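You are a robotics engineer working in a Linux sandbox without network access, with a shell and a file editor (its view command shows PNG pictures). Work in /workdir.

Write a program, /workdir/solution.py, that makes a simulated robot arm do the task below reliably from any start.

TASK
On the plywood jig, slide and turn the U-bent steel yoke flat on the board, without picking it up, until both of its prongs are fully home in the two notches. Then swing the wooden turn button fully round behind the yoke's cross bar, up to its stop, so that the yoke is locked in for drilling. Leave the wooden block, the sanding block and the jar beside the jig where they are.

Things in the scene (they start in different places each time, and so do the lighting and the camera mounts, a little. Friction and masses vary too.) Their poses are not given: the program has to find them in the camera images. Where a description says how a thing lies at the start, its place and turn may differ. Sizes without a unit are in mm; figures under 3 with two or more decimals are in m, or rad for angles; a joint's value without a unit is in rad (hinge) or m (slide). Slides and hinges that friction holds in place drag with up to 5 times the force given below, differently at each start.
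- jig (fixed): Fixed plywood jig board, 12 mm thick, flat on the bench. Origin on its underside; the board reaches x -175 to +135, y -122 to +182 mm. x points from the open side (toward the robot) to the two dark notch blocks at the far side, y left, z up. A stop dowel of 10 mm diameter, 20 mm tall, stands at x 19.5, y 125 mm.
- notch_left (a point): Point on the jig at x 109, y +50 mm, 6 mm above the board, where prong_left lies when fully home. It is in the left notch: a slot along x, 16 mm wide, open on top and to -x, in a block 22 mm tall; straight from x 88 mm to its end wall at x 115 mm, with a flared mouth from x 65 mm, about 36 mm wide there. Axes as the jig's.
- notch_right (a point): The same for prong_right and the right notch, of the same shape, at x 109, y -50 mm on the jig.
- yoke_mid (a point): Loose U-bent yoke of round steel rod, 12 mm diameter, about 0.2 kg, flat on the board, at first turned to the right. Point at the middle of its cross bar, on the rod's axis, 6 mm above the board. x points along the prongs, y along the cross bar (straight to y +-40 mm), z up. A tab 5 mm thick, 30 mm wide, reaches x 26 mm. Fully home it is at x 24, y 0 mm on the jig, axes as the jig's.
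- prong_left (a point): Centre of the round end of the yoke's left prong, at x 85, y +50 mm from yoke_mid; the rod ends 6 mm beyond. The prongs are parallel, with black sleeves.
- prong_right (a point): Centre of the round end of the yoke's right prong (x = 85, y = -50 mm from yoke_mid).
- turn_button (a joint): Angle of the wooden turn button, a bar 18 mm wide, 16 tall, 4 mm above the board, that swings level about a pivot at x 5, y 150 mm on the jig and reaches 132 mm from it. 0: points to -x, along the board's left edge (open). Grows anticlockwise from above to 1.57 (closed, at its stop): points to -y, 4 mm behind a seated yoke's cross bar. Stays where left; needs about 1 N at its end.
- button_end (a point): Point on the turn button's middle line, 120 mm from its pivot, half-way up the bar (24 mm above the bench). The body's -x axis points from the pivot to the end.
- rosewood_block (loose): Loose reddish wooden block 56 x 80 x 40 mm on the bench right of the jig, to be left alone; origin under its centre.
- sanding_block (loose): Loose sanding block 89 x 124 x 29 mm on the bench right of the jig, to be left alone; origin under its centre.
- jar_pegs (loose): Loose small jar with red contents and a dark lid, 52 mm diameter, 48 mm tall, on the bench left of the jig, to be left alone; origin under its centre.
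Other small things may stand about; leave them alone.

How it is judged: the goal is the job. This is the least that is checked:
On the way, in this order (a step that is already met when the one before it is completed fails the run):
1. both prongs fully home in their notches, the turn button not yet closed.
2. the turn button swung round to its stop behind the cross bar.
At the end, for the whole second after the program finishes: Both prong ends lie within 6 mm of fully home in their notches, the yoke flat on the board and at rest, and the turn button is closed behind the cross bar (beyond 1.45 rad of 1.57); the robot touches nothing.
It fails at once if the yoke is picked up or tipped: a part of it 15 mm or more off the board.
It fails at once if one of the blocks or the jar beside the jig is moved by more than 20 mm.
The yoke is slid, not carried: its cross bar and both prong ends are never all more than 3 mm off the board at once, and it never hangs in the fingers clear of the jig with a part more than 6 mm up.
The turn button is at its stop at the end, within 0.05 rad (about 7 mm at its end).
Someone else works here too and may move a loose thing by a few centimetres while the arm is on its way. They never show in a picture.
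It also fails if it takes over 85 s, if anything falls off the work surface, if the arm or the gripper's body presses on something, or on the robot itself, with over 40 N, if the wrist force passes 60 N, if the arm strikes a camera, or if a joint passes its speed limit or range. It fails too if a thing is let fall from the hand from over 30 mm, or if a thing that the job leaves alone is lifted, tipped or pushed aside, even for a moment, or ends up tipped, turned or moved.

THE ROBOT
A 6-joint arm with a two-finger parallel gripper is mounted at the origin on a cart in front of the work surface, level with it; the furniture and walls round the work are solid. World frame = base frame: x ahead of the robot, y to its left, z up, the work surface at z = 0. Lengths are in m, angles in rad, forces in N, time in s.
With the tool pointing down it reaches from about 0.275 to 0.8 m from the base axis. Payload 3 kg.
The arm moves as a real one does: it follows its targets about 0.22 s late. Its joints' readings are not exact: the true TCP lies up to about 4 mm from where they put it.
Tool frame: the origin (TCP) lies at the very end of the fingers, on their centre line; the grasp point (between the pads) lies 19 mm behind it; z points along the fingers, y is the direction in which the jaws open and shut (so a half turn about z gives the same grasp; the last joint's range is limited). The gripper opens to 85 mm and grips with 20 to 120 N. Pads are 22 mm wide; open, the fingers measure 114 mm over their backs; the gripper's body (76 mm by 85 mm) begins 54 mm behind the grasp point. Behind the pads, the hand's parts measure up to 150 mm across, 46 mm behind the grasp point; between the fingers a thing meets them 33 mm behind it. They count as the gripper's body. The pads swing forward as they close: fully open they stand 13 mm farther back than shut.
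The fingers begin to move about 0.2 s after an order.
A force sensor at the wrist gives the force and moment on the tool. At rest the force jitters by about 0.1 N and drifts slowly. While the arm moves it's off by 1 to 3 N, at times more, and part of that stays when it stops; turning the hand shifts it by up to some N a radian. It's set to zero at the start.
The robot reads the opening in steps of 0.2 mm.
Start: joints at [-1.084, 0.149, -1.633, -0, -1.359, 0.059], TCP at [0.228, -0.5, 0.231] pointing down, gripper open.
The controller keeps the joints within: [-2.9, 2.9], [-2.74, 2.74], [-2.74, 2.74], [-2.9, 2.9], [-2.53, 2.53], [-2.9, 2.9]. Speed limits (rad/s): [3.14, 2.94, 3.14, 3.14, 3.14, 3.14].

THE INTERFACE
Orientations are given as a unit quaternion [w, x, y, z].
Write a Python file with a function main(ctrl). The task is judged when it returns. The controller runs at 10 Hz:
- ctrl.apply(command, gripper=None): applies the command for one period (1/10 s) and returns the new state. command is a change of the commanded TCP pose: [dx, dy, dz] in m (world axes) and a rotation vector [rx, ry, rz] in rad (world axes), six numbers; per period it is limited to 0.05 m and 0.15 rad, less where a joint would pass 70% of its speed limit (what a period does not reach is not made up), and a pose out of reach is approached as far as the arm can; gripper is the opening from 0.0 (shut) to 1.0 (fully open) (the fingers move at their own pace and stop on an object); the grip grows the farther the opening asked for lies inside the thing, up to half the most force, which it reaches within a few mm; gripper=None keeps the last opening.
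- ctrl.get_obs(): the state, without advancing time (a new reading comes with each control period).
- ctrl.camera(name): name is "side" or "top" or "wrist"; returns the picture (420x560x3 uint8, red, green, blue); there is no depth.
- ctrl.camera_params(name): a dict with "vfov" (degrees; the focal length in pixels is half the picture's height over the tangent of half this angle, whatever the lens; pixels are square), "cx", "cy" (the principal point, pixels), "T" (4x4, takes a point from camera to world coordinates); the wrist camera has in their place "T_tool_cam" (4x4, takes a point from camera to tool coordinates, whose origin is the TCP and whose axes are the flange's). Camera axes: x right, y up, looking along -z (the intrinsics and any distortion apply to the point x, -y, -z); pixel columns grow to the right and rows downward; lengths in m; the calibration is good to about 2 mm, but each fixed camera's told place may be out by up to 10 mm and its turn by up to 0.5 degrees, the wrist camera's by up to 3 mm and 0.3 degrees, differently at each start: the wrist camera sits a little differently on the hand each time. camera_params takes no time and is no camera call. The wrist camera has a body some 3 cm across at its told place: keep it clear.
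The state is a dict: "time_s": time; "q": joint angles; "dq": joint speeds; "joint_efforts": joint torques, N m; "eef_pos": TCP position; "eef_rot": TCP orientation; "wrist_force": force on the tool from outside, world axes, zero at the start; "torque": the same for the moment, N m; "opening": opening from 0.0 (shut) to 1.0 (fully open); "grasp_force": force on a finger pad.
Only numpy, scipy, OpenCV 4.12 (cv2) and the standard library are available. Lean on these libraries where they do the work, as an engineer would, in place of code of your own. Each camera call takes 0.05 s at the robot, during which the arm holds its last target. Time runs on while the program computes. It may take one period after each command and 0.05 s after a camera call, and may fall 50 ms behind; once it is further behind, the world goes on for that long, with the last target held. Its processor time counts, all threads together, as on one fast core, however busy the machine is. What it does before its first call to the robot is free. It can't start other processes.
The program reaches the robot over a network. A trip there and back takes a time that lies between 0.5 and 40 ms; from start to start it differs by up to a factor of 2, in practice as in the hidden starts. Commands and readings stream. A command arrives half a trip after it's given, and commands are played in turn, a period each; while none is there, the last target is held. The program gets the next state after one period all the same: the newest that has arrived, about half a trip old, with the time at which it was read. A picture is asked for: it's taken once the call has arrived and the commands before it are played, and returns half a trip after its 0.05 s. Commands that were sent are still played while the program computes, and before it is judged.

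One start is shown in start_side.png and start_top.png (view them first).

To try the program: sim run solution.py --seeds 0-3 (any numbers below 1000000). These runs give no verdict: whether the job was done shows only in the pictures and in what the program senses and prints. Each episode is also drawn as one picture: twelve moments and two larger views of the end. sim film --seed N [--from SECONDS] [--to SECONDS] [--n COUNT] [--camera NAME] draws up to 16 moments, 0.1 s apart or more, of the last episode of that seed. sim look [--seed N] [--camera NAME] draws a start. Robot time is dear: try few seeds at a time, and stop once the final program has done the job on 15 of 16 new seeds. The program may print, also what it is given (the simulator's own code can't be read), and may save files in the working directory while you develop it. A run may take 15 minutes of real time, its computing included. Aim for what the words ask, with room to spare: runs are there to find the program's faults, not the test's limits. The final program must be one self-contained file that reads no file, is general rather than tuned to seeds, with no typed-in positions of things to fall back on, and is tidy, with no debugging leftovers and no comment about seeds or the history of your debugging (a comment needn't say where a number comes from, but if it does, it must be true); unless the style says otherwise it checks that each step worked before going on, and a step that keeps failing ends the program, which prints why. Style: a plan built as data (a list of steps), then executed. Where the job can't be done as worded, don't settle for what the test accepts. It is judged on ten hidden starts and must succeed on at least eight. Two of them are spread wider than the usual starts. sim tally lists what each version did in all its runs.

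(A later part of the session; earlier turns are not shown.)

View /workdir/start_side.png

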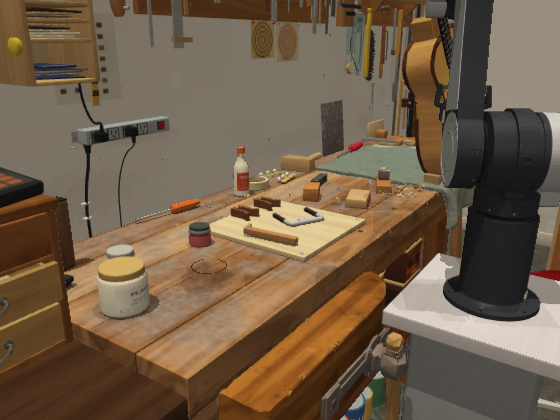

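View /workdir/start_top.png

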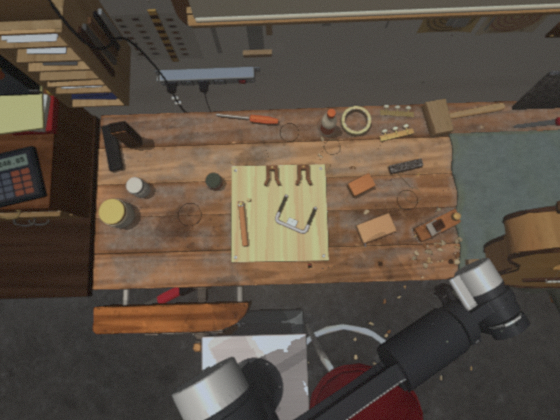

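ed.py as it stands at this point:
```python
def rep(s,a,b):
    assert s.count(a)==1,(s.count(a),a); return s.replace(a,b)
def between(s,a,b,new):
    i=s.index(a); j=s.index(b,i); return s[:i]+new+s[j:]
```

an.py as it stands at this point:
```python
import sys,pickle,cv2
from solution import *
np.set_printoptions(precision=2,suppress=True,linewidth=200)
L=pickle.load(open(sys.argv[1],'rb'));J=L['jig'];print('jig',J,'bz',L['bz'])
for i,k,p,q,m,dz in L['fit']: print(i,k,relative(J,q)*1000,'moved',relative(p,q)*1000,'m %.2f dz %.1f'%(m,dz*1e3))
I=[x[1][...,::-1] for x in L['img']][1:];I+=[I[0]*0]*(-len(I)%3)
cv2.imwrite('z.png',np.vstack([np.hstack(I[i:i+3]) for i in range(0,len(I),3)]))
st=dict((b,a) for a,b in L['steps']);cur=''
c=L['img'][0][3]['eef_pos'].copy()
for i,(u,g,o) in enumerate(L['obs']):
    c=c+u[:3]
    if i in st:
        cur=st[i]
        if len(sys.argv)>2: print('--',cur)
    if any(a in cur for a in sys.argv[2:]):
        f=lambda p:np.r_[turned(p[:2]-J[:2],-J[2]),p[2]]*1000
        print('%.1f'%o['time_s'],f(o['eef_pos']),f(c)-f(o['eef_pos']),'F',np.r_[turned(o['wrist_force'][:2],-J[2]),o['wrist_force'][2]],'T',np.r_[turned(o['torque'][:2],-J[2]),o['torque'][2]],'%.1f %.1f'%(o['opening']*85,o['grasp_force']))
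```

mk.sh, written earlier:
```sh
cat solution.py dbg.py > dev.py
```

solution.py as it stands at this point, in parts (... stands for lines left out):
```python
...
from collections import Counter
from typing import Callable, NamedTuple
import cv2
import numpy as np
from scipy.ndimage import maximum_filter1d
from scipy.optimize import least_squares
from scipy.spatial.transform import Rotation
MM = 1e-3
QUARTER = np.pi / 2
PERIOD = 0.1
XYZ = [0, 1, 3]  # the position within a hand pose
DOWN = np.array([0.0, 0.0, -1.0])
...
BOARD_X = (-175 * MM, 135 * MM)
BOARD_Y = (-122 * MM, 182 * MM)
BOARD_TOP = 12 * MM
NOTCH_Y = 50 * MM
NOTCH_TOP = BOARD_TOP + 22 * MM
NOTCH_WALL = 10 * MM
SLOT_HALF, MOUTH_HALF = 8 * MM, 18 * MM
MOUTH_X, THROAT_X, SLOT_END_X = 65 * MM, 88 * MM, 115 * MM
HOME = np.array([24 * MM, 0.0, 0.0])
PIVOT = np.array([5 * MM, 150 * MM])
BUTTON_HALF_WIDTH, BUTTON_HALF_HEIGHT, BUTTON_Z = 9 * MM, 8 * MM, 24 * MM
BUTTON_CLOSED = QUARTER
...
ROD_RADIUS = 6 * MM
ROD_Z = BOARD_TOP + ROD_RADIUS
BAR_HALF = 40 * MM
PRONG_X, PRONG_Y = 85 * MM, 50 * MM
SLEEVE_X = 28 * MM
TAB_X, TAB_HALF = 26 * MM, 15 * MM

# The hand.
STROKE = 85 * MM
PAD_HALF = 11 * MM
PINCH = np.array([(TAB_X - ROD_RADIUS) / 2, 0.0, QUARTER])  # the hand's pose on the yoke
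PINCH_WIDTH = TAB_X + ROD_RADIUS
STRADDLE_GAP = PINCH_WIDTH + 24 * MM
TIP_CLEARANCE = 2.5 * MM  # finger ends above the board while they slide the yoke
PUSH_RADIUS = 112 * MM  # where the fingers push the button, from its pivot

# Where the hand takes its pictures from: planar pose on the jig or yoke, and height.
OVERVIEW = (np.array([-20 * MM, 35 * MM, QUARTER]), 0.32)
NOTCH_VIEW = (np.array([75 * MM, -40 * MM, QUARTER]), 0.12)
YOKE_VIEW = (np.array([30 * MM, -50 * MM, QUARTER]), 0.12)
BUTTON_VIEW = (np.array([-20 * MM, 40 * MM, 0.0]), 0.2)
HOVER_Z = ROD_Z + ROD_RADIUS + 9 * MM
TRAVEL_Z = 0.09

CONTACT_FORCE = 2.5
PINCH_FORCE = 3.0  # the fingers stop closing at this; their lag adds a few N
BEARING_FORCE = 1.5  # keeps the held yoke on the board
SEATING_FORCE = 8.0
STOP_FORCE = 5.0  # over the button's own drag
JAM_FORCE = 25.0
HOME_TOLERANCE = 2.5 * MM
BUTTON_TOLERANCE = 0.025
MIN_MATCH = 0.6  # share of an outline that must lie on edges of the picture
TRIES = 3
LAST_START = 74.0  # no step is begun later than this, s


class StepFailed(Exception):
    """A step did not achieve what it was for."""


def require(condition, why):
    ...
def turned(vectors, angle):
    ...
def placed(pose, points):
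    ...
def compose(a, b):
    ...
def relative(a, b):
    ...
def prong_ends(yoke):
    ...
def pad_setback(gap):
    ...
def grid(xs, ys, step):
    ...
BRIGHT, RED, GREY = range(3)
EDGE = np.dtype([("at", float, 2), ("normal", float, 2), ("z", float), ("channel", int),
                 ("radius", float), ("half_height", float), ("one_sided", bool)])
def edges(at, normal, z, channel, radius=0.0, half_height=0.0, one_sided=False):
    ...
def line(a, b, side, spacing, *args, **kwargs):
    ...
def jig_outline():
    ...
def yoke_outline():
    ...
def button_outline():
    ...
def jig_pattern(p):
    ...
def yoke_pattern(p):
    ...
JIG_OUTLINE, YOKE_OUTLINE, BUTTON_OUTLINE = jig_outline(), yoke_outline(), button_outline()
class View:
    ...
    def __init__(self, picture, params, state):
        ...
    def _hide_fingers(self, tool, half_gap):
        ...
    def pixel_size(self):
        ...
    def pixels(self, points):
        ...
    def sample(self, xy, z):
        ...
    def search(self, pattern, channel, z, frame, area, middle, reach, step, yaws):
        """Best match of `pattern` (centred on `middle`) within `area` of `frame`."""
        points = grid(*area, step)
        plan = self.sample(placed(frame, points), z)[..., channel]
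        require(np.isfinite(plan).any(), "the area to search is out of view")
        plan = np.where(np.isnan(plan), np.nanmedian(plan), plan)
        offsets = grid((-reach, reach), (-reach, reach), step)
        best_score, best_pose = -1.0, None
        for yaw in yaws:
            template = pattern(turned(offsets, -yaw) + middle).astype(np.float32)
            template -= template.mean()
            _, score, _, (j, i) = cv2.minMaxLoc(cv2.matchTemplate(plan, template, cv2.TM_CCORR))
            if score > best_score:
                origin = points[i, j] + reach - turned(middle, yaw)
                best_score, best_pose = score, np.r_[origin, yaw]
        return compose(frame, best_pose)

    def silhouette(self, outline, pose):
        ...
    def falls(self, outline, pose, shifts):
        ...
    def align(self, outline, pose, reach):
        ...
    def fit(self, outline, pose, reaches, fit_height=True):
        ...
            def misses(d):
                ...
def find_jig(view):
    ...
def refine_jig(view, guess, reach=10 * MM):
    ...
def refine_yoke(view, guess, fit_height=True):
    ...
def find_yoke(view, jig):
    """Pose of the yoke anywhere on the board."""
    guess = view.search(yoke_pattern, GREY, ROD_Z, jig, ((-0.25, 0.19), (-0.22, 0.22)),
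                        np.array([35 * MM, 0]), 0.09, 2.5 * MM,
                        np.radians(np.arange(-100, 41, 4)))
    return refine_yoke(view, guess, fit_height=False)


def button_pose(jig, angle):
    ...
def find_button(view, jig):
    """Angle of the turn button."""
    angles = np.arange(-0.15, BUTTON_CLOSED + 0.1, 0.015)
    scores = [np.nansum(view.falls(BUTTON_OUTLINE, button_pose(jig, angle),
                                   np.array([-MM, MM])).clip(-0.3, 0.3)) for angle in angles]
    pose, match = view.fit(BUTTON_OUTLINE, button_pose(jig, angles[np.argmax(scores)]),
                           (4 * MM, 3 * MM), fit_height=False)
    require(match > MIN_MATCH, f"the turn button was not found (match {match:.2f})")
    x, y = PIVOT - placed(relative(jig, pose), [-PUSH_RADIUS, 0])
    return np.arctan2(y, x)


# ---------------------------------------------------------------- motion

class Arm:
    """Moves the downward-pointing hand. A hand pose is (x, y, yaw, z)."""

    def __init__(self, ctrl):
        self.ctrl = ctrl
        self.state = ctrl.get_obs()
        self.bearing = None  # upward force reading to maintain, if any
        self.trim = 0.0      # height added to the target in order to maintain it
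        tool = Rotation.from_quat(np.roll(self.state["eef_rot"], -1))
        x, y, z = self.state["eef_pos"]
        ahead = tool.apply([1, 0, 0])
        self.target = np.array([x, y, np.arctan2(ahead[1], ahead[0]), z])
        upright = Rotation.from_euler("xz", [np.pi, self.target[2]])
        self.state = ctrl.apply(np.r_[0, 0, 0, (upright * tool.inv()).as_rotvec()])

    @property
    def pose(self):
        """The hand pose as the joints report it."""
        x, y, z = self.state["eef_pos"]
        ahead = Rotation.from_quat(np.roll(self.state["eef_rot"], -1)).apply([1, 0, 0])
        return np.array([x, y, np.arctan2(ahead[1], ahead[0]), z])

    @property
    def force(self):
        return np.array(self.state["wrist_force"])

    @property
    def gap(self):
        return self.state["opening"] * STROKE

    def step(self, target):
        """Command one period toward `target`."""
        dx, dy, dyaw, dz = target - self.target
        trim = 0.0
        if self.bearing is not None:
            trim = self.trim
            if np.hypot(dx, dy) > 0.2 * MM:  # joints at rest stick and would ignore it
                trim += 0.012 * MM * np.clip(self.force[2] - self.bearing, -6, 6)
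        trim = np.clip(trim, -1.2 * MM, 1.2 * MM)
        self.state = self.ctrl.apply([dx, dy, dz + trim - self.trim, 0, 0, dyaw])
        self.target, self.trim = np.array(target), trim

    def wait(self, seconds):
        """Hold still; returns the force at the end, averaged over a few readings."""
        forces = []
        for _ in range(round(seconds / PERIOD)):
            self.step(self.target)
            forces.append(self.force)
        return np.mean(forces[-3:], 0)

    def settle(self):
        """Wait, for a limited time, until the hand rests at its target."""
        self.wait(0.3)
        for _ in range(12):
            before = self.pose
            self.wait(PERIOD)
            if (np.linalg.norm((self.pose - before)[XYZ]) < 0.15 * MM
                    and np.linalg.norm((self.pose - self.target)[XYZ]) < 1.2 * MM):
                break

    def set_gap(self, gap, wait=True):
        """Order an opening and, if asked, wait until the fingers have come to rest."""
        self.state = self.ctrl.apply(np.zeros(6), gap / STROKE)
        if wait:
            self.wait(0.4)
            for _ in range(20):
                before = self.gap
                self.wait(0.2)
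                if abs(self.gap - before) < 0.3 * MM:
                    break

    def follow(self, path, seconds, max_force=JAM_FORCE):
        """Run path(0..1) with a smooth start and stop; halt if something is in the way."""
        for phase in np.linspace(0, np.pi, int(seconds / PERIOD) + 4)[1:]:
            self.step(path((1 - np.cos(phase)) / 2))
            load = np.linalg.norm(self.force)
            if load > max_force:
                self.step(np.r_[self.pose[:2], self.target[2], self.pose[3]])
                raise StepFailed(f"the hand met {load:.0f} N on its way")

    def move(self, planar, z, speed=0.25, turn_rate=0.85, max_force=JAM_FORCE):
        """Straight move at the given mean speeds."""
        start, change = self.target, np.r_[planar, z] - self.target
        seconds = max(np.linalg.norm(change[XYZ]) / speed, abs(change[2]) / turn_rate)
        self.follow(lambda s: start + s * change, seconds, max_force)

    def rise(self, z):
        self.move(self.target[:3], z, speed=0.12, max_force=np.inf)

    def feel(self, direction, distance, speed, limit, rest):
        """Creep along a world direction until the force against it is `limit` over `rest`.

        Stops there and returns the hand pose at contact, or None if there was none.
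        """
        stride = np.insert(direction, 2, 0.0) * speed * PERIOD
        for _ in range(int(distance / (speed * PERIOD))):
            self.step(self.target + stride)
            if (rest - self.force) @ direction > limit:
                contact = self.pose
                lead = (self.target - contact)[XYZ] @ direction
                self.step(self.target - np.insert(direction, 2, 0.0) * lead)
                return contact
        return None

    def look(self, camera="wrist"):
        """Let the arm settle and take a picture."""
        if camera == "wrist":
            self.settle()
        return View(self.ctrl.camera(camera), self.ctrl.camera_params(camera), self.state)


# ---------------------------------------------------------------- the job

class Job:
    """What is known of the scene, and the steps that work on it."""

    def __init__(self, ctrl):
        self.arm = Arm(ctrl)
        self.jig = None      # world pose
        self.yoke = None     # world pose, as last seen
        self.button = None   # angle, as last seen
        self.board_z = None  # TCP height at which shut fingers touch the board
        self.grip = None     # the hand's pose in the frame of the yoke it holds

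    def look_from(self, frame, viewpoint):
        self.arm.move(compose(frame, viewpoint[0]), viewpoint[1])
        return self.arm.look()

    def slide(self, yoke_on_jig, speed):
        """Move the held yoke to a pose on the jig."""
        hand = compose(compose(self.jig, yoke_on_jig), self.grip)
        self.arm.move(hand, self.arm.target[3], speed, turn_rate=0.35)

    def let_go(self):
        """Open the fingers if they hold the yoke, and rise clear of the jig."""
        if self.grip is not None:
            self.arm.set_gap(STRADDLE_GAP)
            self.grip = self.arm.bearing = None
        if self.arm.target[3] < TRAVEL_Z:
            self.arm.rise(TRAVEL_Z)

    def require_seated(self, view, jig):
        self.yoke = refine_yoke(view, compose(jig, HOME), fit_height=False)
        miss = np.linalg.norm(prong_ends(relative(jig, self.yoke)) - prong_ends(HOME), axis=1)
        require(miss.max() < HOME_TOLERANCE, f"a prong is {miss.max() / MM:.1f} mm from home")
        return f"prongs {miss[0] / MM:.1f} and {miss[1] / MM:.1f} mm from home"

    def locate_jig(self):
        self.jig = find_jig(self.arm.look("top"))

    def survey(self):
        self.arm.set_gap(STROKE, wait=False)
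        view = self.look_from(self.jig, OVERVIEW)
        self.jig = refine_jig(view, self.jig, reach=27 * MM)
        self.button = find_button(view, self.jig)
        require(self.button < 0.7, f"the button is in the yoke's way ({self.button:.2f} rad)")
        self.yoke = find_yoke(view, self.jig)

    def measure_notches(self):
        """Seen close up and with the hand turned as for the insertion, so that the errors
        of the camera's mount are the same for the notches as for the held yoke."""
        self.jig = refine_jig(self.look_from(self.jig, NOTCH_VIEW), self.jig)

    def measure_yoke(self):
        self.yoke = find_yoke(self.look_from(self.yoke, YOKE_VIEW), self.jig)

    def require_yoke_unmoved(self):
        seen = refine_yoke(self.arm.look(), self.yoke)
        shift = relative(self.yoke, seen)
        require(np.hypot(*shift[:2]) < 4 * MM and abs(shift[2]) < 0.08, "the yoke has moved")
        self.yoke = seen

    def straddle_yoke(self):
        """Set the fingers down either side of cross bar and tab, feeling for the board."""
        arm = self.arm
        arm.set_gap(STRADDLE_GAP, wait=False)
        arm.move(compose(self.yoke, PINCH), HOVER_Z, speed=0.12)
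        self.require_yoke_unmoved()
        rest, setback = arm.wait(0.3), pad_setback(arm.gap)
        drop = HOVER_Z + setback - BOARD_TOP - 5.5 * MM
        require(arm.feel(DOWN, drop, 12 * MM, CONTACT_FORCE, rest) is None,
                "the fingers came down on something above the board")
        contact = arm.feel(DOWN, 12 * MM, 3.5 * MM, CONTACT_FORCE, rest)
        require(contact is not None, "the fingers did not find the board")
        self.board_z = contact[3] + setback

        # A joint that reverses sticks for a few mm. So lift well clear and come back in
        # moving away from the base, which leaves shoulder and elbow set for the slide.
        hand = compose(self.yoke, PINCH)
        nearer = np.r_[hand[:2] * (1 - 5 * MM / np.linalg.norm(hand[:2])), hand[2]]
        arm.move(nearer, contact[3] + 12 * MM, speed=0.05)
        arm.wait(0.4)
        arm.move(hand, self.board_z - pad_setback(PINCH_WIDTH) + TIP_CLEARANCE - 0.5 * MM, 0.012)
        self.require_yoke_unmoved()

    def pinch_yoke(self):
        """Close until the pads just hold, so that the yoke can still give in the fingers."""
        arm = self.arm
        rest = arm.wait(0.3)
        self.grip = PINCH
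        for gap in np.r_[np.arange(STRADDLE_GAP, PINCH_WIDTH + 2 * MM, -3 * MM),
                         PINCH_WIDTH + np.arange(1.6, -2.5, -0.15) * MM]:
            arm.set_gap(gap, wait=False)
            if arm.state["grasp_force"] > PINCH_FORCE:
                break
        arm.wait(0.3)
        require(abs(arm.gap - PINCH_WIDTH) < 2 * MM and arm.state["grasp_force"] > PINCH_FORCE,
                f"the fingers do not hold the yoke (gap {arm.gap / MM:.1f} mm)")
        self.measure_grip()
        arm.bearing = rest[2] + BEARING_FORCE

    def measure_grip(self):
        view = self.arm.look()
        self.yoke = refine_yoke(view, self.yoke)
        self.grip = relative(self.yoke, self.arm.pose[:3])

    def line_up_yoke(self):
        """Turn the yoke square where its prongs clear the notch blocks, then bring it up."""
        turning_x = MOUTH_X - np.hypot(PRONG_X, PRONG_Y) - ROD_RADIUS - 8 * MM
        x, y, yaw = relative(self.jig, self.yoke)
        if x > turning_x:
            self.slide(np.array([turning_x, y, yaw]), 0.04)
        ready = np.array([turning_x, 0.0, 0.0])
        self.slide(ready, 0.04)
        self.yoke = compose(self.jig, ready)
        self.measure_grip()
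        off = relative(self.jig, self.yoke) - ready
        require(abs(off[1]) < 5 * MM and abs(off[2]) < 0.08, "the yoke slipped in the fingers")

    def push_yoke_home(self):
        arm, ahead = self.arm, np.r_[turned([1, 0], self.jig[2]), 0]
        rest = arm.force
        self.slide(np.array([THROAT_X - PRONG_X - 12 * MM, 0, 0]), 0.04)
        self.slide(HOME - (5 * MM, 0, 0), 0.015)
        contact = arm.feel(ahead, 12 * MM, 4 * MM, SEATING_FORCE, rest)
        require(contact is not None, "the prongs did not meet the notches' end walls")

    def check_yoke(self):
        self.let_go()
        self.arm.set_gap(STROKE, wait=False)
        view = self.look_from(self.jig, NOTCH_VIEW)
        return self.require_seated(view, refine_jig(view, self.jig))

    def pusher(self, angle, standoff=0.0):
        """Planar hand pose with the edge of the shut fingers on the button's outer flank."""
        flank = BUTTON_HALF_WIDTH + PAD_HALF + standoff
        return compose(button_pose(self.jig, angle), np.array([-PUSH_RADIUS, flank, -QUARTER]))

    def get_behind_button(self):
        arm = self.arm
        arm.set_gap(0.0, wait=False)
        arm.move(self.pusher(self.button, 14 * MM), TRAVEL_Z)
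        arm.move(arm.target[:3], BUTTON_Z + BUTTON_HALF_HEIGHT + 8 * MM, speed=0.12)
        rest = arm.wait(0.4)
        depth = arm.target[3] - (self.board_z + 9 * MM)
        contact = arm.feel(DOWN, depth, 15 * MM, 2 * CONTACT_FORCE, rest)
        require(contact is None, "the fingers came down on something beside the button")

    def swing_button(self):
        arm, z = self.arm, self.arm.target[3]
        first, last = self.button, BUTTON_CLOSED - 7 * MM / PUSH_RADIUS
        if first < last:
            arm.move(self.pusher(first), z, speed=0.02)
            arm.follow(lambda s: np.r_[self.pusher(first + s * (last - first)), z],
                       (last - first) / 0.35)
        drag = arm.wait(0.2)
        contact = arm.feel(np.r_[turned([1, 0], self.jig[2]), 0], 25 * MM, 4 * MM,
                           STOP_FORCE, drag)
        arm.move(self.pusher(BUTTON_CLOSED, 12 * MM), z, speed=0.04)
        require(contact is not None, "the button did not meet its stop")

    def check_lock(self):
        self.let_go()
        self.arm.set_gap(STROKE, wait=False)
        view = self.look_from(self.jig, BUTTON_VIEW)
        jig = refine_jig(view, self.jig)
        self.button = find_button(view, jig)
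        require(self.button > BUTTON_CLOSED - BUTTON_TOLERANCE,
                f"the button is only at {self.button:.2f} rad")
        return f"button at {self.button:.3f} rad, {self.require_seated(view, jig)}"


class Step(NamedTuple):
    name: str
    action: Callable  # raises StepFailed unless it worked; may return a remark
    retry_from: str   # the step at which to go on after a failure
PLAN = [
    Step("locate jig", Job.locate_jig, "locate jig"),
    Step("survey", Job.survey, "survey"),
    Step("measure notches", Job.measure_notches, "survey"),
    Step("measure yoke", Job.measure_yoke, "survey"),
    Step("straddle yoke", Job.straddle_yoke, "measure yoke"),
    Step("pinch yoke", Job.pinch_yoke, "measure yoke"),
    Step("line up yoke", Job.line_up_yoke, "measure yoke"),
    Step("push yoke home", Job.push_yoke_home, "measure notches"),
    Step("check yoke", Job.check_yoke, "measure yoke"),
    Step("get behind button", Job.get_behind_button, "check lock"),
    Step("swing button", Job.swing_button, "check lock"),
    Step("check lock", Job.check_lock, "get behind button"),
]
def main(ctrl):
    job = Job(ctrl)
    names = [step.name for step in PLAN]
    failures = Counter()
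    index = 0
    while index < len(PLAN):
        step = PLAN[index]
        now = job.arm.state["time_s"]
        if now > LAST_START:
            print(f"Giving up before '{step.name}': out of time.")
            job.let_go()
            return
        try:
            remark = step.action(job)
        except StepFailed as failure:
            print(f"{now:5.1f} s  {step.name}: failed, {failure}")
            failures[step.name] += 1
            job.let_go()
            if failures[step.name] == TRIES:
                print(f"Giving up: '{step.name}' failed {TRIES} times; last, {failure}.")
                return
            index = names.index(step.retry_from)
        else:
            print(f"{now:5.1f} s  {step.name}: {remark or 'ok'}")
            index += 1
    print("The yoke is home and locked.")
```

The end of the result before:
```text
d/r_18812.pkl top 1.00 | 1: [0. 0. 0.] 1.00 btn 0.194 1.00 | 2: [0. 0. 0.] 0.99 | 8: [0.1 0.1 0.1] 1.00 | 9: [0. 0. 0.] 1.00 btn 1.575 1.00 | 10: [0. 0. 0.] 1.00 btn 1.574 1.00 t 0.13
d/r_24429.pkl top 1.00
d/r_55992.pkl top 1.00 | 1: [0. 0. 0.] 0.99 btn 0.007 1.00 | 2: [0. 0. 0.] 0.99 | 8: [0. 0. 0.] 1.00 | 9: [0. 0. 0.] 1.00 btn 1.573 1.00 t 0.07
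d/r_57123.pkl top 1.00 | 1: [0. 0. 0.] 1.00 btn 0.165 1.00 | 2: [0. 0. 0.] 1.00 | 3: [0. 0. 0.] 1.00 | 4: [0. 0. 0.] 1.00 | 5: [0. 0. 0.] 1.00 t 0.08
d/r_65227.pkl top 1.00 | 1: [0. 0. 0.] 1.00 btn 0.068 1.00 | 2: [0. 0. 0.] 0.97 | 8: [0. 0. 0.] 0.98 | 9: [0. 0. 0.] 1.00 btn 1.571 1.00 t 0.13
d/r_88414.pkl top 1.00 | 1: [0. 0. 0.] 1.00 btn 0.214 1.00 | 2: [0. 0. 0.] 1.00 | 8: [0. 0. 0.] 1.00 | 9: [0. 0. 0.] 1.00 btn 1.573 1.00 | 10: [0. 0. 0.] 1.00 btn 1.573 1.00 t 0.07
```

```bash
cd /workdir; python3 - <<'E'
from ed import *
s=open('solution.py').read()
s=between(s,"        plan = np.where(np.isnan(plan)","        offsets =",'''        margin = round(reach / step)
        plan = np.pad(plan - np.nanmedian(plan), margin)
        plan[np.isnan(plan)] = 0
''')
s=rep(s,"offsets = grid((-reach, reach), (-reach, reach), step)","offsets = step * grid((-margin, margin + 1), (-margin, margin + 1), 1)")
s=rep(s,"points[i, j] + reach - turned","points[i, j] - turned")
s=rep(s,"((-0.25, 0.19), (-0.22, 0.22))","(BOARD_X, BOARD_Y)")
s=rep(s,"TIP_CLEARANCE = 2.5 * MM","TIP_CLEARANCE = 2 * MM")
s=rep(s," + TIP_CLEARANCE - 0.5 * MM, 0.012)"," + TIP_CLEARANCE, speed=0.012)")
s=rep(s,"HOME_TOLERANCE = 2.5","HOME_TOLERANCE = 3.5")
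s=rep(s,"MIN_MATCH = 0.6","MIN_MATCH = 0.7")
open('solution.py','w').write(s)
import glob,pickle
from solution import *
np.set_printoptions(precision=1,suppress=True,linewidth=200)
for fn in sorted(glob.glob('d/r_*.pkl')):
    L=pickle.load(open(fn,'rb'));find_jig(View(*L['img'][0][1:]))
    if L['bz'] is None: continue
    print(fn,[float(np.abs(relative(q,find_yoke(View(*L['img'][i][1:]),L['jig']))).max().round(4)) for i,k,p,q,m,dz in L['fit'] if k=='yoke'])
E
sh mk.sh; cp dev.py fault.py; cat >> fault.py <<'E'
_n=Counter()
def _f1(job):
    Job.measure_yoke(job); _n[1]+=1
    if _n[1]==1: job.yoke=job.yoke+(0.02,-0.022,0.1)
def _f2(job):
    r=Job.check_yoke(job); _n[2]+=1
    require(_n[2]>1,'injected'); return r
PLAN[3]=PLAN[3]._replace(action=_f1); PLAN[8]=PLAN[8]._replace(action=_f2)
E
sim run fault.py --seeds 6
```

```text
d/r_18812.pkl [0.0003, 0.0, 0.0015, 0.0011, 0.0006, 0.0019, 0.0002, 0.0001]
d/r_55992.pkl [0.001, 0.0001, 0.0013, 0.0017, 0.001, 0.0014, 0.0005, 0.0004]
d/r_65227.pkl [0.0006, 0.0, 0.0002, 0.0007, 0.0005, 0.0001, 0.0002, 0.0005]
d/r_88414.pkl [0.0044, 0.0001, 0.0014, 0.0014, 0.0006, 0.0006, 0.0008]
seed 6: ran (76.73 s, 0.29 s of it while the program computed)
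  peaks (forces smoothed over 0.04 s; joint_speed as a share of its limit): {'wrist_N': 11.68, 'joint_speed': 0.44}
  printed:
      0.1 s  locate jig: ok
      0.1 s  survey: ok
      4.3 s  measure notches: ok
      6.5 s  measure yoke: ok
      8.5 s  straddle yoke: failed, the yoke is not where expected (match 0.31)
     11.2 s  measure yoke: ok
     12.4 s  straddle yoke: ok
     21.1 s  pinch yoke: ok
     24.6 s  line up yoke: ok
     27.4 s  push yoke home: ok
     33.0 s  check yoke: failed, injected
     35.9 s  measure yoke: ok
     36.9 s  straddle yoke: ok
     45.5 s  pinch yoke: ok
     48.4 s  line up yoke: ok
     51.3 s  push yoke home: ok
     57.0 s  check yoke: prongs 1.7 and 1.7 mm from home
     59.9 s  get behind button: ok
     66.3 s  swing button: ok
    Giving up before 'check lock': out of time.
    d/r_57123.pkl
seed 6 drawn, picture: /workdir/pics/film_10_6.png
1 run
```

```bash
cd /workdir; python3 an.py d/r_57123.pkl line push | cut -c1-100 | awk 'NR<22 || NR>112'
```

View /workdir/pics/film_10_6.png

```text
jig [ 0.59  0.04 -0.04] bz 0.011265427058005793
0 jig [ 0.66 -4.56 -6.42] moved [-0.83 -0.72  5.8 ] m 1.00 dz -3.8
1 jig [ 0.32 -1.15 -3.03] moved [-0.36  0.41  3.38] m 1.00 dz -0.5
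1 btn [  5.69 149.34 165.8 ] moved [-0.    0.52  3.84] m 1.00 dz 0.0
1 yoke [ -65.01    2.75 -703.77] moved [-1.24 -0.13 -2.61] m 1.00 dz 0.0
2 jig [0. 0. 0.] moved [-0.83  0.65  3.03] m 1.00 dz -1.4
3 yoke [ -65.33    4.41 -705.29] moved [-1.69  0.43 -7.16] m 1.00 dz 0.0
4 yoke [ -37.95  -19.26 -650.21] moved [  6.78   1.66 -44.92] m 0.31 dz -4.3
5 yoke [ -65.5     4.65 -706.06] moved [-0.06  2.11 -7.93] m 1.00 dz 0.0
6 yoke [ -64.78    4.21 -702.85] moved [0.84 0.13 3.22] m 1.00 dz -2.7
7 yoke [ -64.75    4.36 -704.78] moved [-0.07  0.13 -1.94] m 1.00 dz -2.2
8 yoke [ -64.06    3.73 -703.6 ] moved [ 0.94 -0.03  1.18] m 1.00 dz -2.2
9 yoke [-47.42  -0.22  -2.01] moved [ 0.2  -0.22 -2.01] m 1.00 dz -2.2
10 jig [ 0.27 -0.4  -1.45] moved [-0.22 -0.9   4.53] m 1.00 dz -0.8
10 yoke [24.5  -0.8  -3.16] moved [ 0.23 -0.37 -1.71] m 0.92 dz 0.0
11 yoke [24.62 -0.88 -4.02] moved [-0.38  1.12 -4.02] m 0.92 dz 0.0
12 yoke [25.32 -0.08 -3.57] moved [0.69 0.8  0.44] m 1.00 dz -3.2
13 yoke [25.36 -0.04 -3.31] moved [0.04 0.04 0.27] m 1.00 dz -3.2
14 yoke [25.51  0.06 -5.27] moved [ 0.15  0.1  -1.97] m 1.00 dz -3.1
15 yoke [-47.11   0.57  -1.73] moved [ 0.51  0.57 -1.73] m 1.00 dz -2.2
16 jig [ 0.15  0.18 -2.83] moved [-0.35 -0.32  3.15] m 1.00 dz -1.7
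33.0 [34.97 -0.41 13.11] [-0.04  0.09 -0.26] F [-9.88  0.78  7.79] T [ 0.19  1.72 -0.15] 31.4 9.9
-- check yoke
-- measure yoke
-- straddle yoke
-- pinch yoke
-- line up yoke
48.6 [35.26 -0.11 13.15] [-0.34 -0.01 -0.52] F [-9.7  -0.39  7.21] T [ 0.04  1.86 -0.05] 32.1 4.6
48.7 [35.26 -0.11 13.15] [-1.56 -0.   -0.46] F [-9.61 -0.44  7.22] T [ 0.04  1.86 -0.04] 32.1 4.6
48.8 [35.26 -0.1  13.15] [-3.56 -0.02 -0.39] F [-9.71 -0.33  7.19] T [ 0.04  1.87 -0.03] 32.1 4.6
48.9 [35.25 -0.11 13.15] [-6.28 -0.01 -0.32] F [-9.69 -0.39  7.32] T [ 0.06  1.86 -0.04] 32.1 4.6
49.0 [34.61 -0.23 12.13] [-9.05  0.11  0.77] F [-0.08 -0.65  0.02] T [-0.   -0.   -0.04] 32.1 0.0
49.1 [31.98 -0.63 11.15] [-10.43   0.51   1.72] F [ 1.97 -0.12  2.53] T [ 0.07 -0.46 -0.05] 32.1 1.7
49.2 [26.95 -1.37 11.67] [-9.91  1.25  1.22] F [-0.18 -0.84 -0.69] T [-0.02 -0.03 -0.03] 32.1 0.2
49.3 [22.74 -2.   12.51] [-10.63   1.87   0.35] F [ 0.16  0.01 -0.16] T [-0.   -0.05 -0.02] 32.1 0.2
49.4 [18.44 -2.59 13.16] [-11.56   2.47  -0.33] F [ 0.41 -0.22 -0.3 ] T [-0.   -0.06 -0.04] 32.1 0.2
49.5 [13.59 -3.16 13.38] [-12.12   3.03  -0.56] F [-0.35 -0.64  0.11] T [-0.04 -0.05 -0.02] 32.1 0.2
49.6 [ 8.32 -2.5  13.41] [-12.31   2.37  -0.61] F [ 0.51 -1.37 -0.06] T [-0.04 -0.06 -0.02] 32.1 0.2
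49.7 [ 2.93 -1.68 13.43] [-12.33   1.55  -0.66] F [-0.34 -1.15  0.25] T [-0.03 -0.05 -0.02] 32.1 0.2
49.8 [-2.49 -1.07 13.48] [-12.14   0.95  -0.72] F [-0.7  -0.67  0.03] T [-0.02 -0.05 -0.03] 32.1 0.2
49.9 [-7.92 -0.41 13.44] [-11.64   0.28  -0.71] F [ 0.43 -0.14 -0.48] T [-0.02 -0.06 -0.03] 32.1 0.2
50.0 [-13.15  -0.24  13.43] [-10.92   0.11  -0.72] F [ 0.35 -0.61 -0.22] T [-0.03 -0.07 -0.03] 32.1 
50.1 [-18.06  -0.17  13.42] [-10.03   0.04  -0.73] F [-0.15 -0.28  0.3 ] T [-0.03 -0.08 -0.03] 32.1 
50.2 [-22.55  -0.17  13.42] [-8.94  0.04 -0.75] F [-0.43 -0.27  0.07] T [-0.02 -0.1  -0.02] 32.1 0.3
50.3 [-26.65  -0.2   13.38] [-7.58  0.07 -0.73] F [ 0.05 -0.16  0.96] T [-0.01 -0.09 -0.03] 32.1 0.3
50.4 [-30.15  -0.2   13.34] [-6.08  0.06 -0.7 ] F [ 0.22 -0.72  0.22] T [-0.02 -0.09 -0.01] 32.1 0.3
50.5 [-32.99  -0.21  13.32] [-4.45  0.07 -0.69] F [ 0.26 -0.15  0.23] T [-0.01 -0.07 -0.02] 32.1 0.2
50.6 [-35.11  -0.23  13.3 ] [-2.74  0.1  -0.69] F [ 0.02 -0.75  0.82] T [-0.03 -0.09 -0.04] 32.1 0.3
50.7 [-36.48  -0.2   13.26] [-1.37  0.07 -0.65] F [-0.03 -0.88  0.49] T [-0.02 -0.09 -0.02] 32.1 0.2
50.8 [-37.18  -0.23  13.22] [-0.67  0.09 -0.61] F [ 0.23 -0.55  0.41] T [-0.01 -0.09 -0.02] 32.1 0.3
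50.9 [-37.46  -0.22  13.2 ] [-0.39  0.08 -0.59] F [ 0.21 -0.64  0.5 ] T [-0.01 -0.1  -0.03] 32.1 0.3
51.0 [-37.6   -0.23  13.16] [-0.25  0.09 -0.56] F [ 0.19 -0.56  0.4 ] T [-0.01 -0.1  -0.03] 32.1 0.3
51.1 [-37.69  -0.26  13.13] [-0.16  0.11 -0.52] F [ 0.01 -0.59  0.34] T [-0.02 -0.1  -0.03] 32.1 0.2
51.2 [-37.77  -0.27  13.1 ] [-0.08  0.12 -0.5 ] F [ 0.02 -0.5   0.21] T [-0.03 -0.07 -0.03] 32.1 0.2
51.3 [-37.8   -0.26  13.09] [-0.04  0.11 -0.48] F [ 0.13 -0.61  0.08] T [-0.03 -0.08 -0.04] 32.1 0.2
-- push yoke home
51.5 [-37.79  -0.26  13.13] [ 0.59  0.11 -0.54] F [ 0.09 -0.53  0.05] T [-0.03 -0.08 -0.03] 32.1 0.2
51.5 [-37.82  -0.27  13.08] [ 2.53  0.08 -0.51] F [-0.04 -0.64 -0.06] T [-0.05 -0.08 -0.03] 32.1 0.2
51.6 [-37.8   -0.28  13.11] [ 5.54  0.04 -0.56] F [-0.02 -0.72  0.04] T [-0.04 -0.07 -0.03] 32.1 0.2
51.8 [-37.18  -0.17  13.5 ] [ 8.87 -0.14 -0.97] F [-0.55 -1.27 -0.09] T [-0.02  0.07 -0.01] 32.1 0.1
51.9 [-32.53   0.6   14.79] [ 8.82 -1.   -2.28] F [-0.78 -0.2   0.25] T [-0.02  0.08 -0.03] 32.1 0.2
52.0 [-27.71   1.41  14.7 ] [ 8.94 -1.89 -2.21] F [-0.92 -0.05  1.34] T [-0.03  0.11 -0.03] 32.1 0.2
52.0 [-24.1    1.99  13.85] [10.28 -2.56 -1.36] F [-1.59 -0.26  0.87] T [-0.04  0.11 -0.04] 32.1 0.3
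52.1 [-19.71   2.68  13.27] [10.49 -3.32 -0.79] F [-0.73  0.34  0.48] T [ 0.    0.12 -0.04] 32.1 0.3
52.2 [-15.     2.02  13.08] [ 9.72 -2.73 -0.62] F [-1.17 -0.12  0.17] T [ 0.    0.11 -0.02] 32.1 0.2
52.4 [-10.48   0.93  12.97] [ 8.24 -1.7  -0.53] F [-1.52 -0.82  0.31] T [-0.01  0.1  -0.04] 32.1 0.2
52.5 [-6.53  0.05 12.92] [ 6.2  -0.85 -0.49] F [-0.99 -0.49  0.56] T [-0.    0.1  -0.04] 32.1 0.2
52.5 [-3.48 -0.51 12.86] [ 3.79 -0.31 -0.45] F [-1.   -0.75  0.61] T [ 0.    0.11 -0.02] 32.1 0.2
52.6 [-1.46 -0.8  12.82] [ 1.94 -0.02 -0.41] F [-1.34 -0.45  0.73] T [ 0.    0.11 -0.03] 32.1 0.2
52.8 [-0.4  -0.9  12.83] [ 1.34  0.09 -0.42] F [-0.96 -0.53  0.06] T [ 0.01  0.11 -0.01] 32.1 0.2
52.9 [ 0.2  -0.95 12.85] [ 1.5   0.13 -0.46] F [-1.07 -0.39 -0.02] T [-0.01  0.1  -0.01] 32.1 0.2
53.0 [ 0.84 -0.94 12.88] [ 1.91  0.12 -0.52] F [-1.17 -0.29 -0.26] T [-0.01  0.08 -0.02] 32.1 0.2
53.0 [ 1.65 -0.92 12.9 ] [ 2.41  0.11 -0.57] F [-1.02 -0.38 -0.29] T [-0.01  0.08 -0.03] 32.1 0.2
53.1 [ 2.73 -0.9  12.92] [ 2.86  0.08 -0.61] F [-1.   -0.35 -0.59] T [-0.01  0.09 -0.03] 32.1 0.2
53.2 [ 3.99 -0.9  12.9 ] [ 3.33  0.08 -0.61] F [-0.87 -0.61 -0.04] T [-0.02  0.09 -0.04] 32.1 0.2
53.4 [ 5.48 -0.91 12.89] [ 3.72  0.09 -0.62] F [-1.07 -0.81  0.39] T [-0.02  0.1  -0.03] 32.1 0.2
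53.5 [ 7.16 -0.9  12.88] [ 4.04  0.08 -0.63] F [-1.32 -0.47  0.52] T [-0.02  0.11 -0.03] 32.1 0.2
53.5 [ 9.   -0.89 12.86] [ 4.28  0.07 -0.63] F [-1.35 -0.53  1.1 ] T [-0.02  0.11 -0.02] 32.1 0.3
53.6 [10.92 -0.9  12.83] [ 4.44  0.08 -0.6 ] F [-1.53 -0.41  1.08] T [-0.03  0.12 -0.04] 32.1 0.3
53.8 [12.97 -0.9  12.8 ] [ 4.46  0.09 -0.58] F [-1.12 -1.25  1.18] T [-0.03  0.12 -0.02] 32.1 0.3
53.9 [15.02 -0.89 12.79] [ 4.42  0.07 -0.57] F [-1.31 -0.79  0.12] T [-0.02  0.13 -0.02] 32.1 0.3
54.0 [17.03 -0.9  12.75] [ 4.29  0.09 -0.55] F [-1.04 -0.6   0.25] T [-0.01  0.13 -0.03] 32.1 0.3
54.0 [19.02 -0.89 12.73] [ 4.03  0.07 -0.55] F [-1.42 -0.27  0.49] T [-0.02  0.12 -0.02] 32.1 0.3
54.1 [20.86 -0.89 12.69] [ 3.72  0.08 -0.53] F [-1.26 -0.58  0.64] T [-0.02  0.12 -0.03] 32.1 0.3
54.2 [22.61 -0.92 12.69] [ 3.27  0.1  -0.54] F [-1.36 -0.42  0.38] T [-0.01  0.13 -0.03] 32.1 0.3
54.4 [24.13 -0.91 12.64] [ 2.8   0.09 -0.5 ] F [-1.19 -0.66  0.36] T [-0.    0.14 -0.03] 32.1 0.3
54.5 [25.5  -0.89 12.66] [ 2.19  0.08 -0.54] F [-1.04 -0.56  0.63] T [-0.02  0.12 -0.03] 32.1 0.3
54.5 [26.57 -0.98 12.64] [ 1.59  0.17 -0.53] F [-1.27 -0.55  0.3 ] T [ 0.03  0.12 -0.04] 32.1 0.2
54.6 [27.47 -1.26 12.65] [ 0.85  0.45 -0.54] F [-1.28 -0.59  0.37] T [-0.    0.11 -0.03] 32.1 0.2
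54.8 [27.96 -1.26 12.64] [ 0.75  0.44 -0.54] F [-1.16 -0.75  0.5 ] T [-0.01  0.12 -0.03] 32.1 0.2
54.9 [28.37 -1.25 12.66] [ 0.75  0.44 -0.58] F [-0.89 -0.82  0.06] T [-0.03  0.1  -0.04] 32.1 0.2
55.0 [28.75 -1.26 12.65] [ 0.77  0.45 -0.59] F [-1.21 -0.92  0.14] T [-0.03  0.1  -0.04] 32.1 0.2
55.0 [29.18 -1.26 12.65] [ 0.74  0.44 -0.6 ] F [-1.1 -0.8  0.2] T [-0.    0.1  -0.03] 32.1 0.2
55.1 [29.58 -1.26 12.66] [ 0.74  0.44 -0.63] F [-1.34 -0.87  0.5 ] T [-0.01  0.11 -0.03] 32.1 0.2
55.2 [29.99 -1.28 12.64] [ 0.73  0.46 -0.63] F [-0.98 -0.72  0.19] T [-0.02  0.11 -0.02] 32.1 0.3
55.4 [30.42 -1.25 12.66] [ 0.7   0.44 -0.67] F [-1.28 -0.78  0.53] T [-0.02  0.12 -0.03] 32.1 0.3
55.5 [30.79 -1.26 12.61] [ 0.73  0.45 -0.63] F [-1.04 -0.68  0.45] T [-0.01  0.13 -0.03] 32.1 0.3
55.5 [31.2  -1.24 12.61] [ 0.71  0.42 -0.65] F [-1.2  -0.6   0.32] T [-0.02  0.12 -0.03] 32.1 0.3
55.6 [31.58 -1.25 12.56] [ 0.73  0.44 -0.62] F [-0.99 -0.76  0.32] T [-0.03  0.13 -0.03] 32.1 0.3
55.8 [31.96 -1.25 12.53] [ 0.75  0.43 -0.6 ] F [-1.05 -0.6   0.51] T [-0.02  0.13 -0.03] 32.1 0.3
55.9 [32.37 -1.26 12.53] [ 0.75  0.44 -0.61] F [-0.96 -0.59  0.62] T [-0.02  0.13 -0.03] 32.1 0.3
56.0 [32.8  -1.26 12.53] [ 0.72  0.44 -0.63] F [-1.28 -0.5   0.66] T [-0.02  0.12 -0.04] 32.1 0.3
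56.0 [33.19 -1.26 12.5 ] [ 0.73  0.44 -0.61] F [-1.34 -0.31  0.82] T [-0.02  0.12 -0.04] 32.1 0.3
56.1 [33.58 -1.27 12.48] [ 0.73  0.45 -0.6 ] F [-1.36 -0.6   0.91] T [-0.02  0.14 -0.04] 32.1 0.3
56.2 [33.97 -1.25 12.46] [ 0.75  0.44 -0.58] F [-1.24 -0.56  0.81] T [-0.02  0.13 -0.01] 32.1 0.3
56.4 [34.38 -1.25 12.47] [ 0.74  0.43 -0.61] F [-1.4  -0.48  1.06] T [ 0.01  0.18 -0.02] 32.1 0.4
56.5 [34.63 -1.22 12.41] [ 0.89  0.4  -0.56] F [-1.81 -0.18  1.37] T [ 0.03  0.25 -0.05] 32.1 0.6
56.5 [34.86 -1.24 12.39] [ 1.06  0.42 -0.54] F [-3.41  0.04  2.4 ] T [ 0.06  0.55 -0.04] 32.1 1.3
56.6 [34.98 -1.25 12.36] [ 1.34  0.43 -0.5 ] F [-5.11  0.19  3.64] T [ 0.08  0.93 -0.05] 32.1 2.3
56.8 [35.08 -1.27 12.33] [ 1.64  0.45 -0.44] F [-7.25  0.26  5.17] T [ 0.12  1.34 -0.05] 32.1 3.3
56.9 [35.12 -1.25 12.29] [ 1.99  0.43 -0.36] F [-8.54  0.42  6.02] T [ 0.14  1.61 -0.06] 32.1 4.0
57.0 [35.19 -1.25 12.3 ] [-0.06  0.43 -0.32] F [-9.72  0.48  7.03] T [ 0.15  1.83 -0.06] 32.1 4.5
-- check yoke
-- get behind button
-- swing button
```

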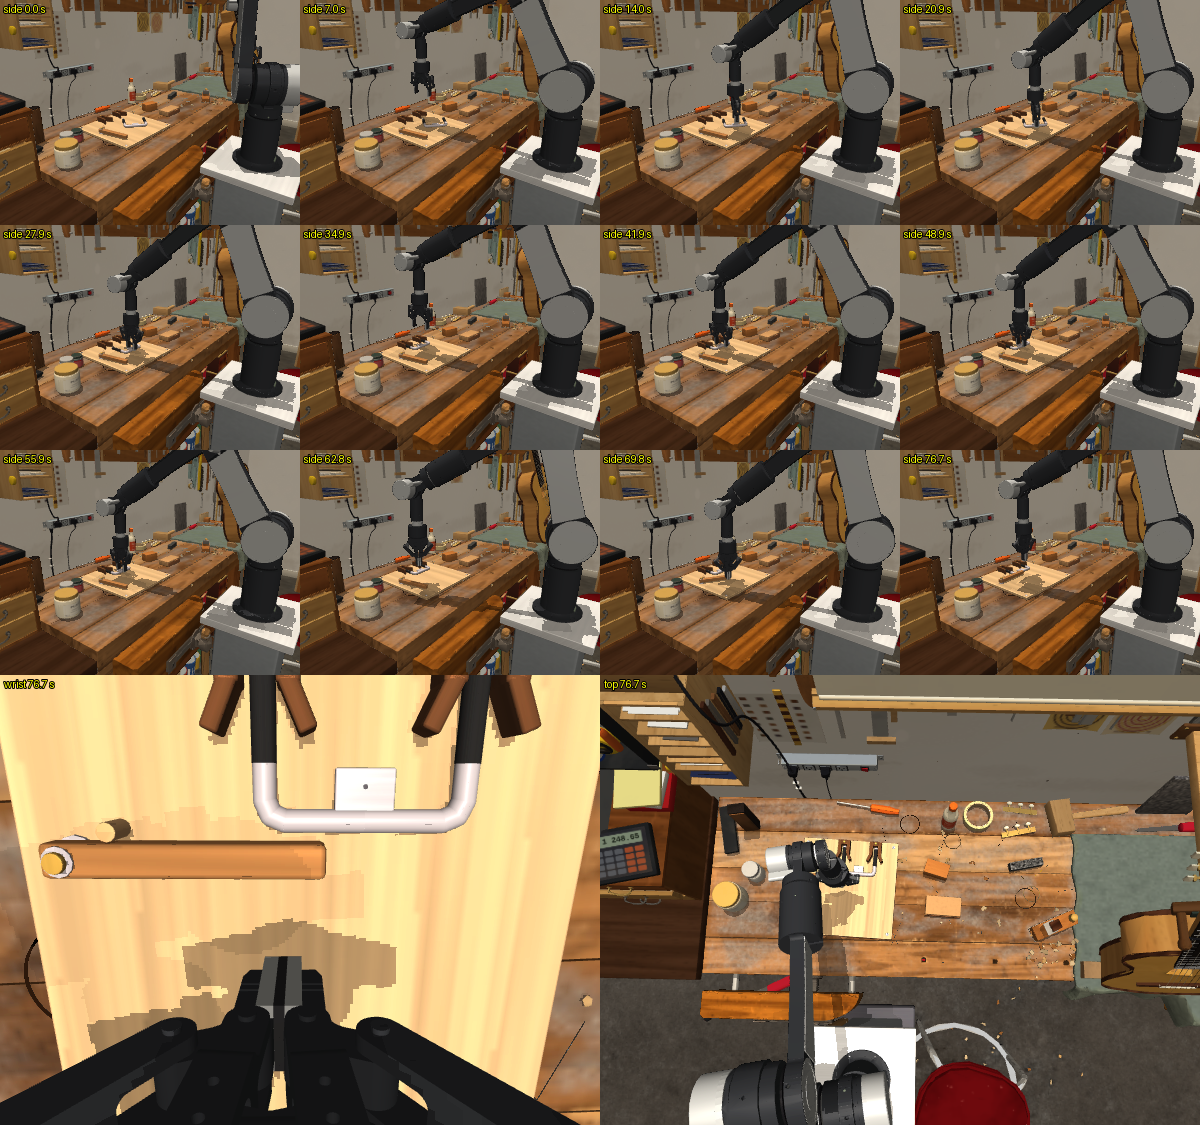

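```bash
cd /workdir; python3 - <<'E'
from ed import *
s=open('solution.py').read()
s=between(s,"    def straddle_yoke","        arm = self.arm\n        arm.set_gap(STRADDLE",'''    def feel_board(self):
        """Set the fingers down either side of cross bar and tab until they touch the board."""
''')
s=between(s,"        # A joint that reverses","    def pinch_yoke",'''    def straddle_yoke(self, clearance=TIP_CLEARANCE):
        """Bring the open fingers to their working height round cross bar and tab.

        A joint that reverses sticks for a few mm. So lift well clear and come back in moving
        away from the base, which leaves shoulder and elbow set for sliding toward the notches.
        """
        arm, hand = self.arm, compose(self.yoke, PINCH)
        nearer = np.r_[hand[:2] * (1 - 5 * MM / np.linalg.norm(hand[:2])), hand[2]]
        arm.move(nearer, self.board_z + 9 * MM, speed=0.05)
        arm.wait(0.4)
        arm.move(hand, self.board_z - pad_setback(PINCH_WIDTH) + clearance, speed=0.012)
        self.require_yoke_unmoved()

    def has_room(self, yoke):
        """Whether the yoke can be lined up from here, clear of the notch blocks and with
        the hand moving away from the base all the way."""
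        now, then = (np.linalg.norm(compose(pose, PINCH)[:2])
                     for pose in (yoke, compose(self.jig, LINED_UP)))
        return relative(self.jig, yoke)[0] < LINED_UP[0] and then > now + 3 * MM

    def make_room(self):
        """Draw a yoke that lies too near the notches back along its prongs.

        One finger drags it by the tab, unpinched, as the hand's height wavers on reversing.
        """
        if self.has_room(self.yoke):
            return "not needed"
        arm, play = self.arm, 5 * MM
        backs = (compose(self.yoke, np.array([-d, 0, 0])) for d in np.arange(0, 0.1, 2 * MM))
        back = next(filter(self.has_room, backs), None)
        require(back is not None, "the yoke cannot be drawn clear of the notches")
        back = compose(back, np.array([-4 * MM, 0, 0]))
        self.straddle_yoke(clearance=TIP_CLEARANCE + MM)
        arm.set_gap(PINCH_WIDTH + 2 * play)
        arm.move(compose(back, PINCH - (play, 0, 0)), arm.target[3], speed=0.025)
        arm.wait(0.3)
        arm.set_gap(STRADDLE_GAP, wait=False)
        self.yoke = find_yoke(arm.look(), self.jig)
        require(self.has_room(self.yoke), "the yoke is still too near the notches")
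        return "drawn back"

''')
s=between(s,'        """Turn the yoke square','        require(abs(off[1])','''        self.slide(LINED_UP, 0.04)
        self.yoke = compose(self.jig, LINED_UP)
        self.measure_grip()
        off = relative(self.jig, self.yoke) - LINED_UP
''')
s=rep(s,"\n# The hand.\n",'''
# Up to this pose on the jig the yoke can turn without a prong reaching the notch blocks.
LINED_UP = np.array([MOUTH_X - np.hypot(PRONG_X, PRONG_Y) - ROD_RADIUS - 4 * MM, 0.0, 0.0])

# The hand.
''')
s=rep(s,"np.clip(trim, -1.2 * MM, 1.2 * MM)","np.clip(trim, -1.2 * MM, 0.7 * MM)")
s=rep(s,"LAST_START = 74.0  # no step is begun later than this, s","DEADLINE = 82.0  # s; leaves time to withdraw the hand")
s=between(s,"    retry_from: str","def main",'''    seconds: float    # the time to allow for it
    retry_from: str   # the step at which to go on after a failure


PLAN = [
    Step("locate jig", Job.locate_jig, 1, "locate jig"),
    Step("survey", Job.survey, 6, "survey"),
    Step("measure notches", Job.measure_notches, 4, "survey"),
    Step("measure yoke", Job.measure_yoke, 4, "survey"),
    Step("feel board", Job.feel_board, 9, "measure yoke"),
    Step("make room", Job.make_room, 11, "measure yoke"),
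    Step("straddle yoke", Job.straddle_yoke, 4, "measure yoke"),
    Step("pinch yoke", Job.pinch_yoke, 6, "measure yoke"),
    Step("line up yoke", Job.line_up_yoke, 6, "measure yoke"),
    Step("push yoke home", Job.push_yoke_home, 8, "measure notches"),
    Step("check yoke", Job.check_yoke, 4, "measure yoke"),
    Step("get behind button", Job.get_behind_button, 7, "check lock"),
    Step("swing button", Job.swing_button, 10, "check lock"),
    Step("check lock", Job.check_lock, 4, "get behind button"),
]


''')
s=rep(s,"if now > LAST_START:","if now + step.seconds > DEADLINE:")
s=rep(s,"self.arm.set_gap(STROKE, wait=False)\n        view = self.look_from(self.jig, OVERVIEW)\n        self.jig = refine_jig(view, self.jig, reach=27 * MM)","self.arm.set_gap(STROKE, wait=False)\n        view = self.look_from(self.jig, OVERVIEW)\n        self.jig = refine_jig(view, self.jig, reach=27 * MM)")
open('solution.py','w').write(s)
E
sh mk.sh; cp dev.py fault.py; cat >> fault.py <<'E'
# first leave the yoke far forward and askew, as if someone had moved it there
_n=Counter()
def _f(job):
    _n[1]+=1
    if _n[1]==1:
        job.slide(np.array([-.033,.012,-.55]),0.04); job.arm.wait(.4); require(False,'injected')
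    return Job.line_up_yoke(job)
PLAN[8]=PLAN[8]._replace(action=_f)
E
sim run fault.py --seeds 3
```

```text
seed 3: ran (73.66 s, 0.38 s of it while the program computed)
  peaks (forces smoothed over 0.04 s; joint_speed as a share of its limit): {'wrist_N': 14.13, 'joint_speed': 0.45}
  printed:
      0.1 s  locate jig: ok
      0.1 s  survey: ok
      4.4 s  measure notches: ok
      6.7 s  measure yoke: ok
      8.8 s  feel board: ok
     15.3 s  make room: not needed
     15.3 s  straddle yoke: ok
     17.7 s  pinch yoke: ok
     21.3 s  line up yoke: failed, injected
     25.1 s  measure yoke: ok
     26.6 s  feel board: ok
     33.1 s  make room: drawn back
     38.3 s  straddle yoke: ok
     40.6 s  pinch yoke: ok
     44.2 s  line up yoke: ok
     46.5 s  push yoke home: ok
     52.0 s  check yoke: prongs 1.2 and 1.2 mm from home
     54.9 s  get behind button: ok
     61.2 s  swing button: ok
     69.7 s  check lock: button at 1.574 rad, prongs 0.6 and 0.9 mm from home
    The yoke is home and locked.
    d/r_43714.pkl
seed 3 drawn, picture: /workdir/pics/film_11_3.png
1 run
```

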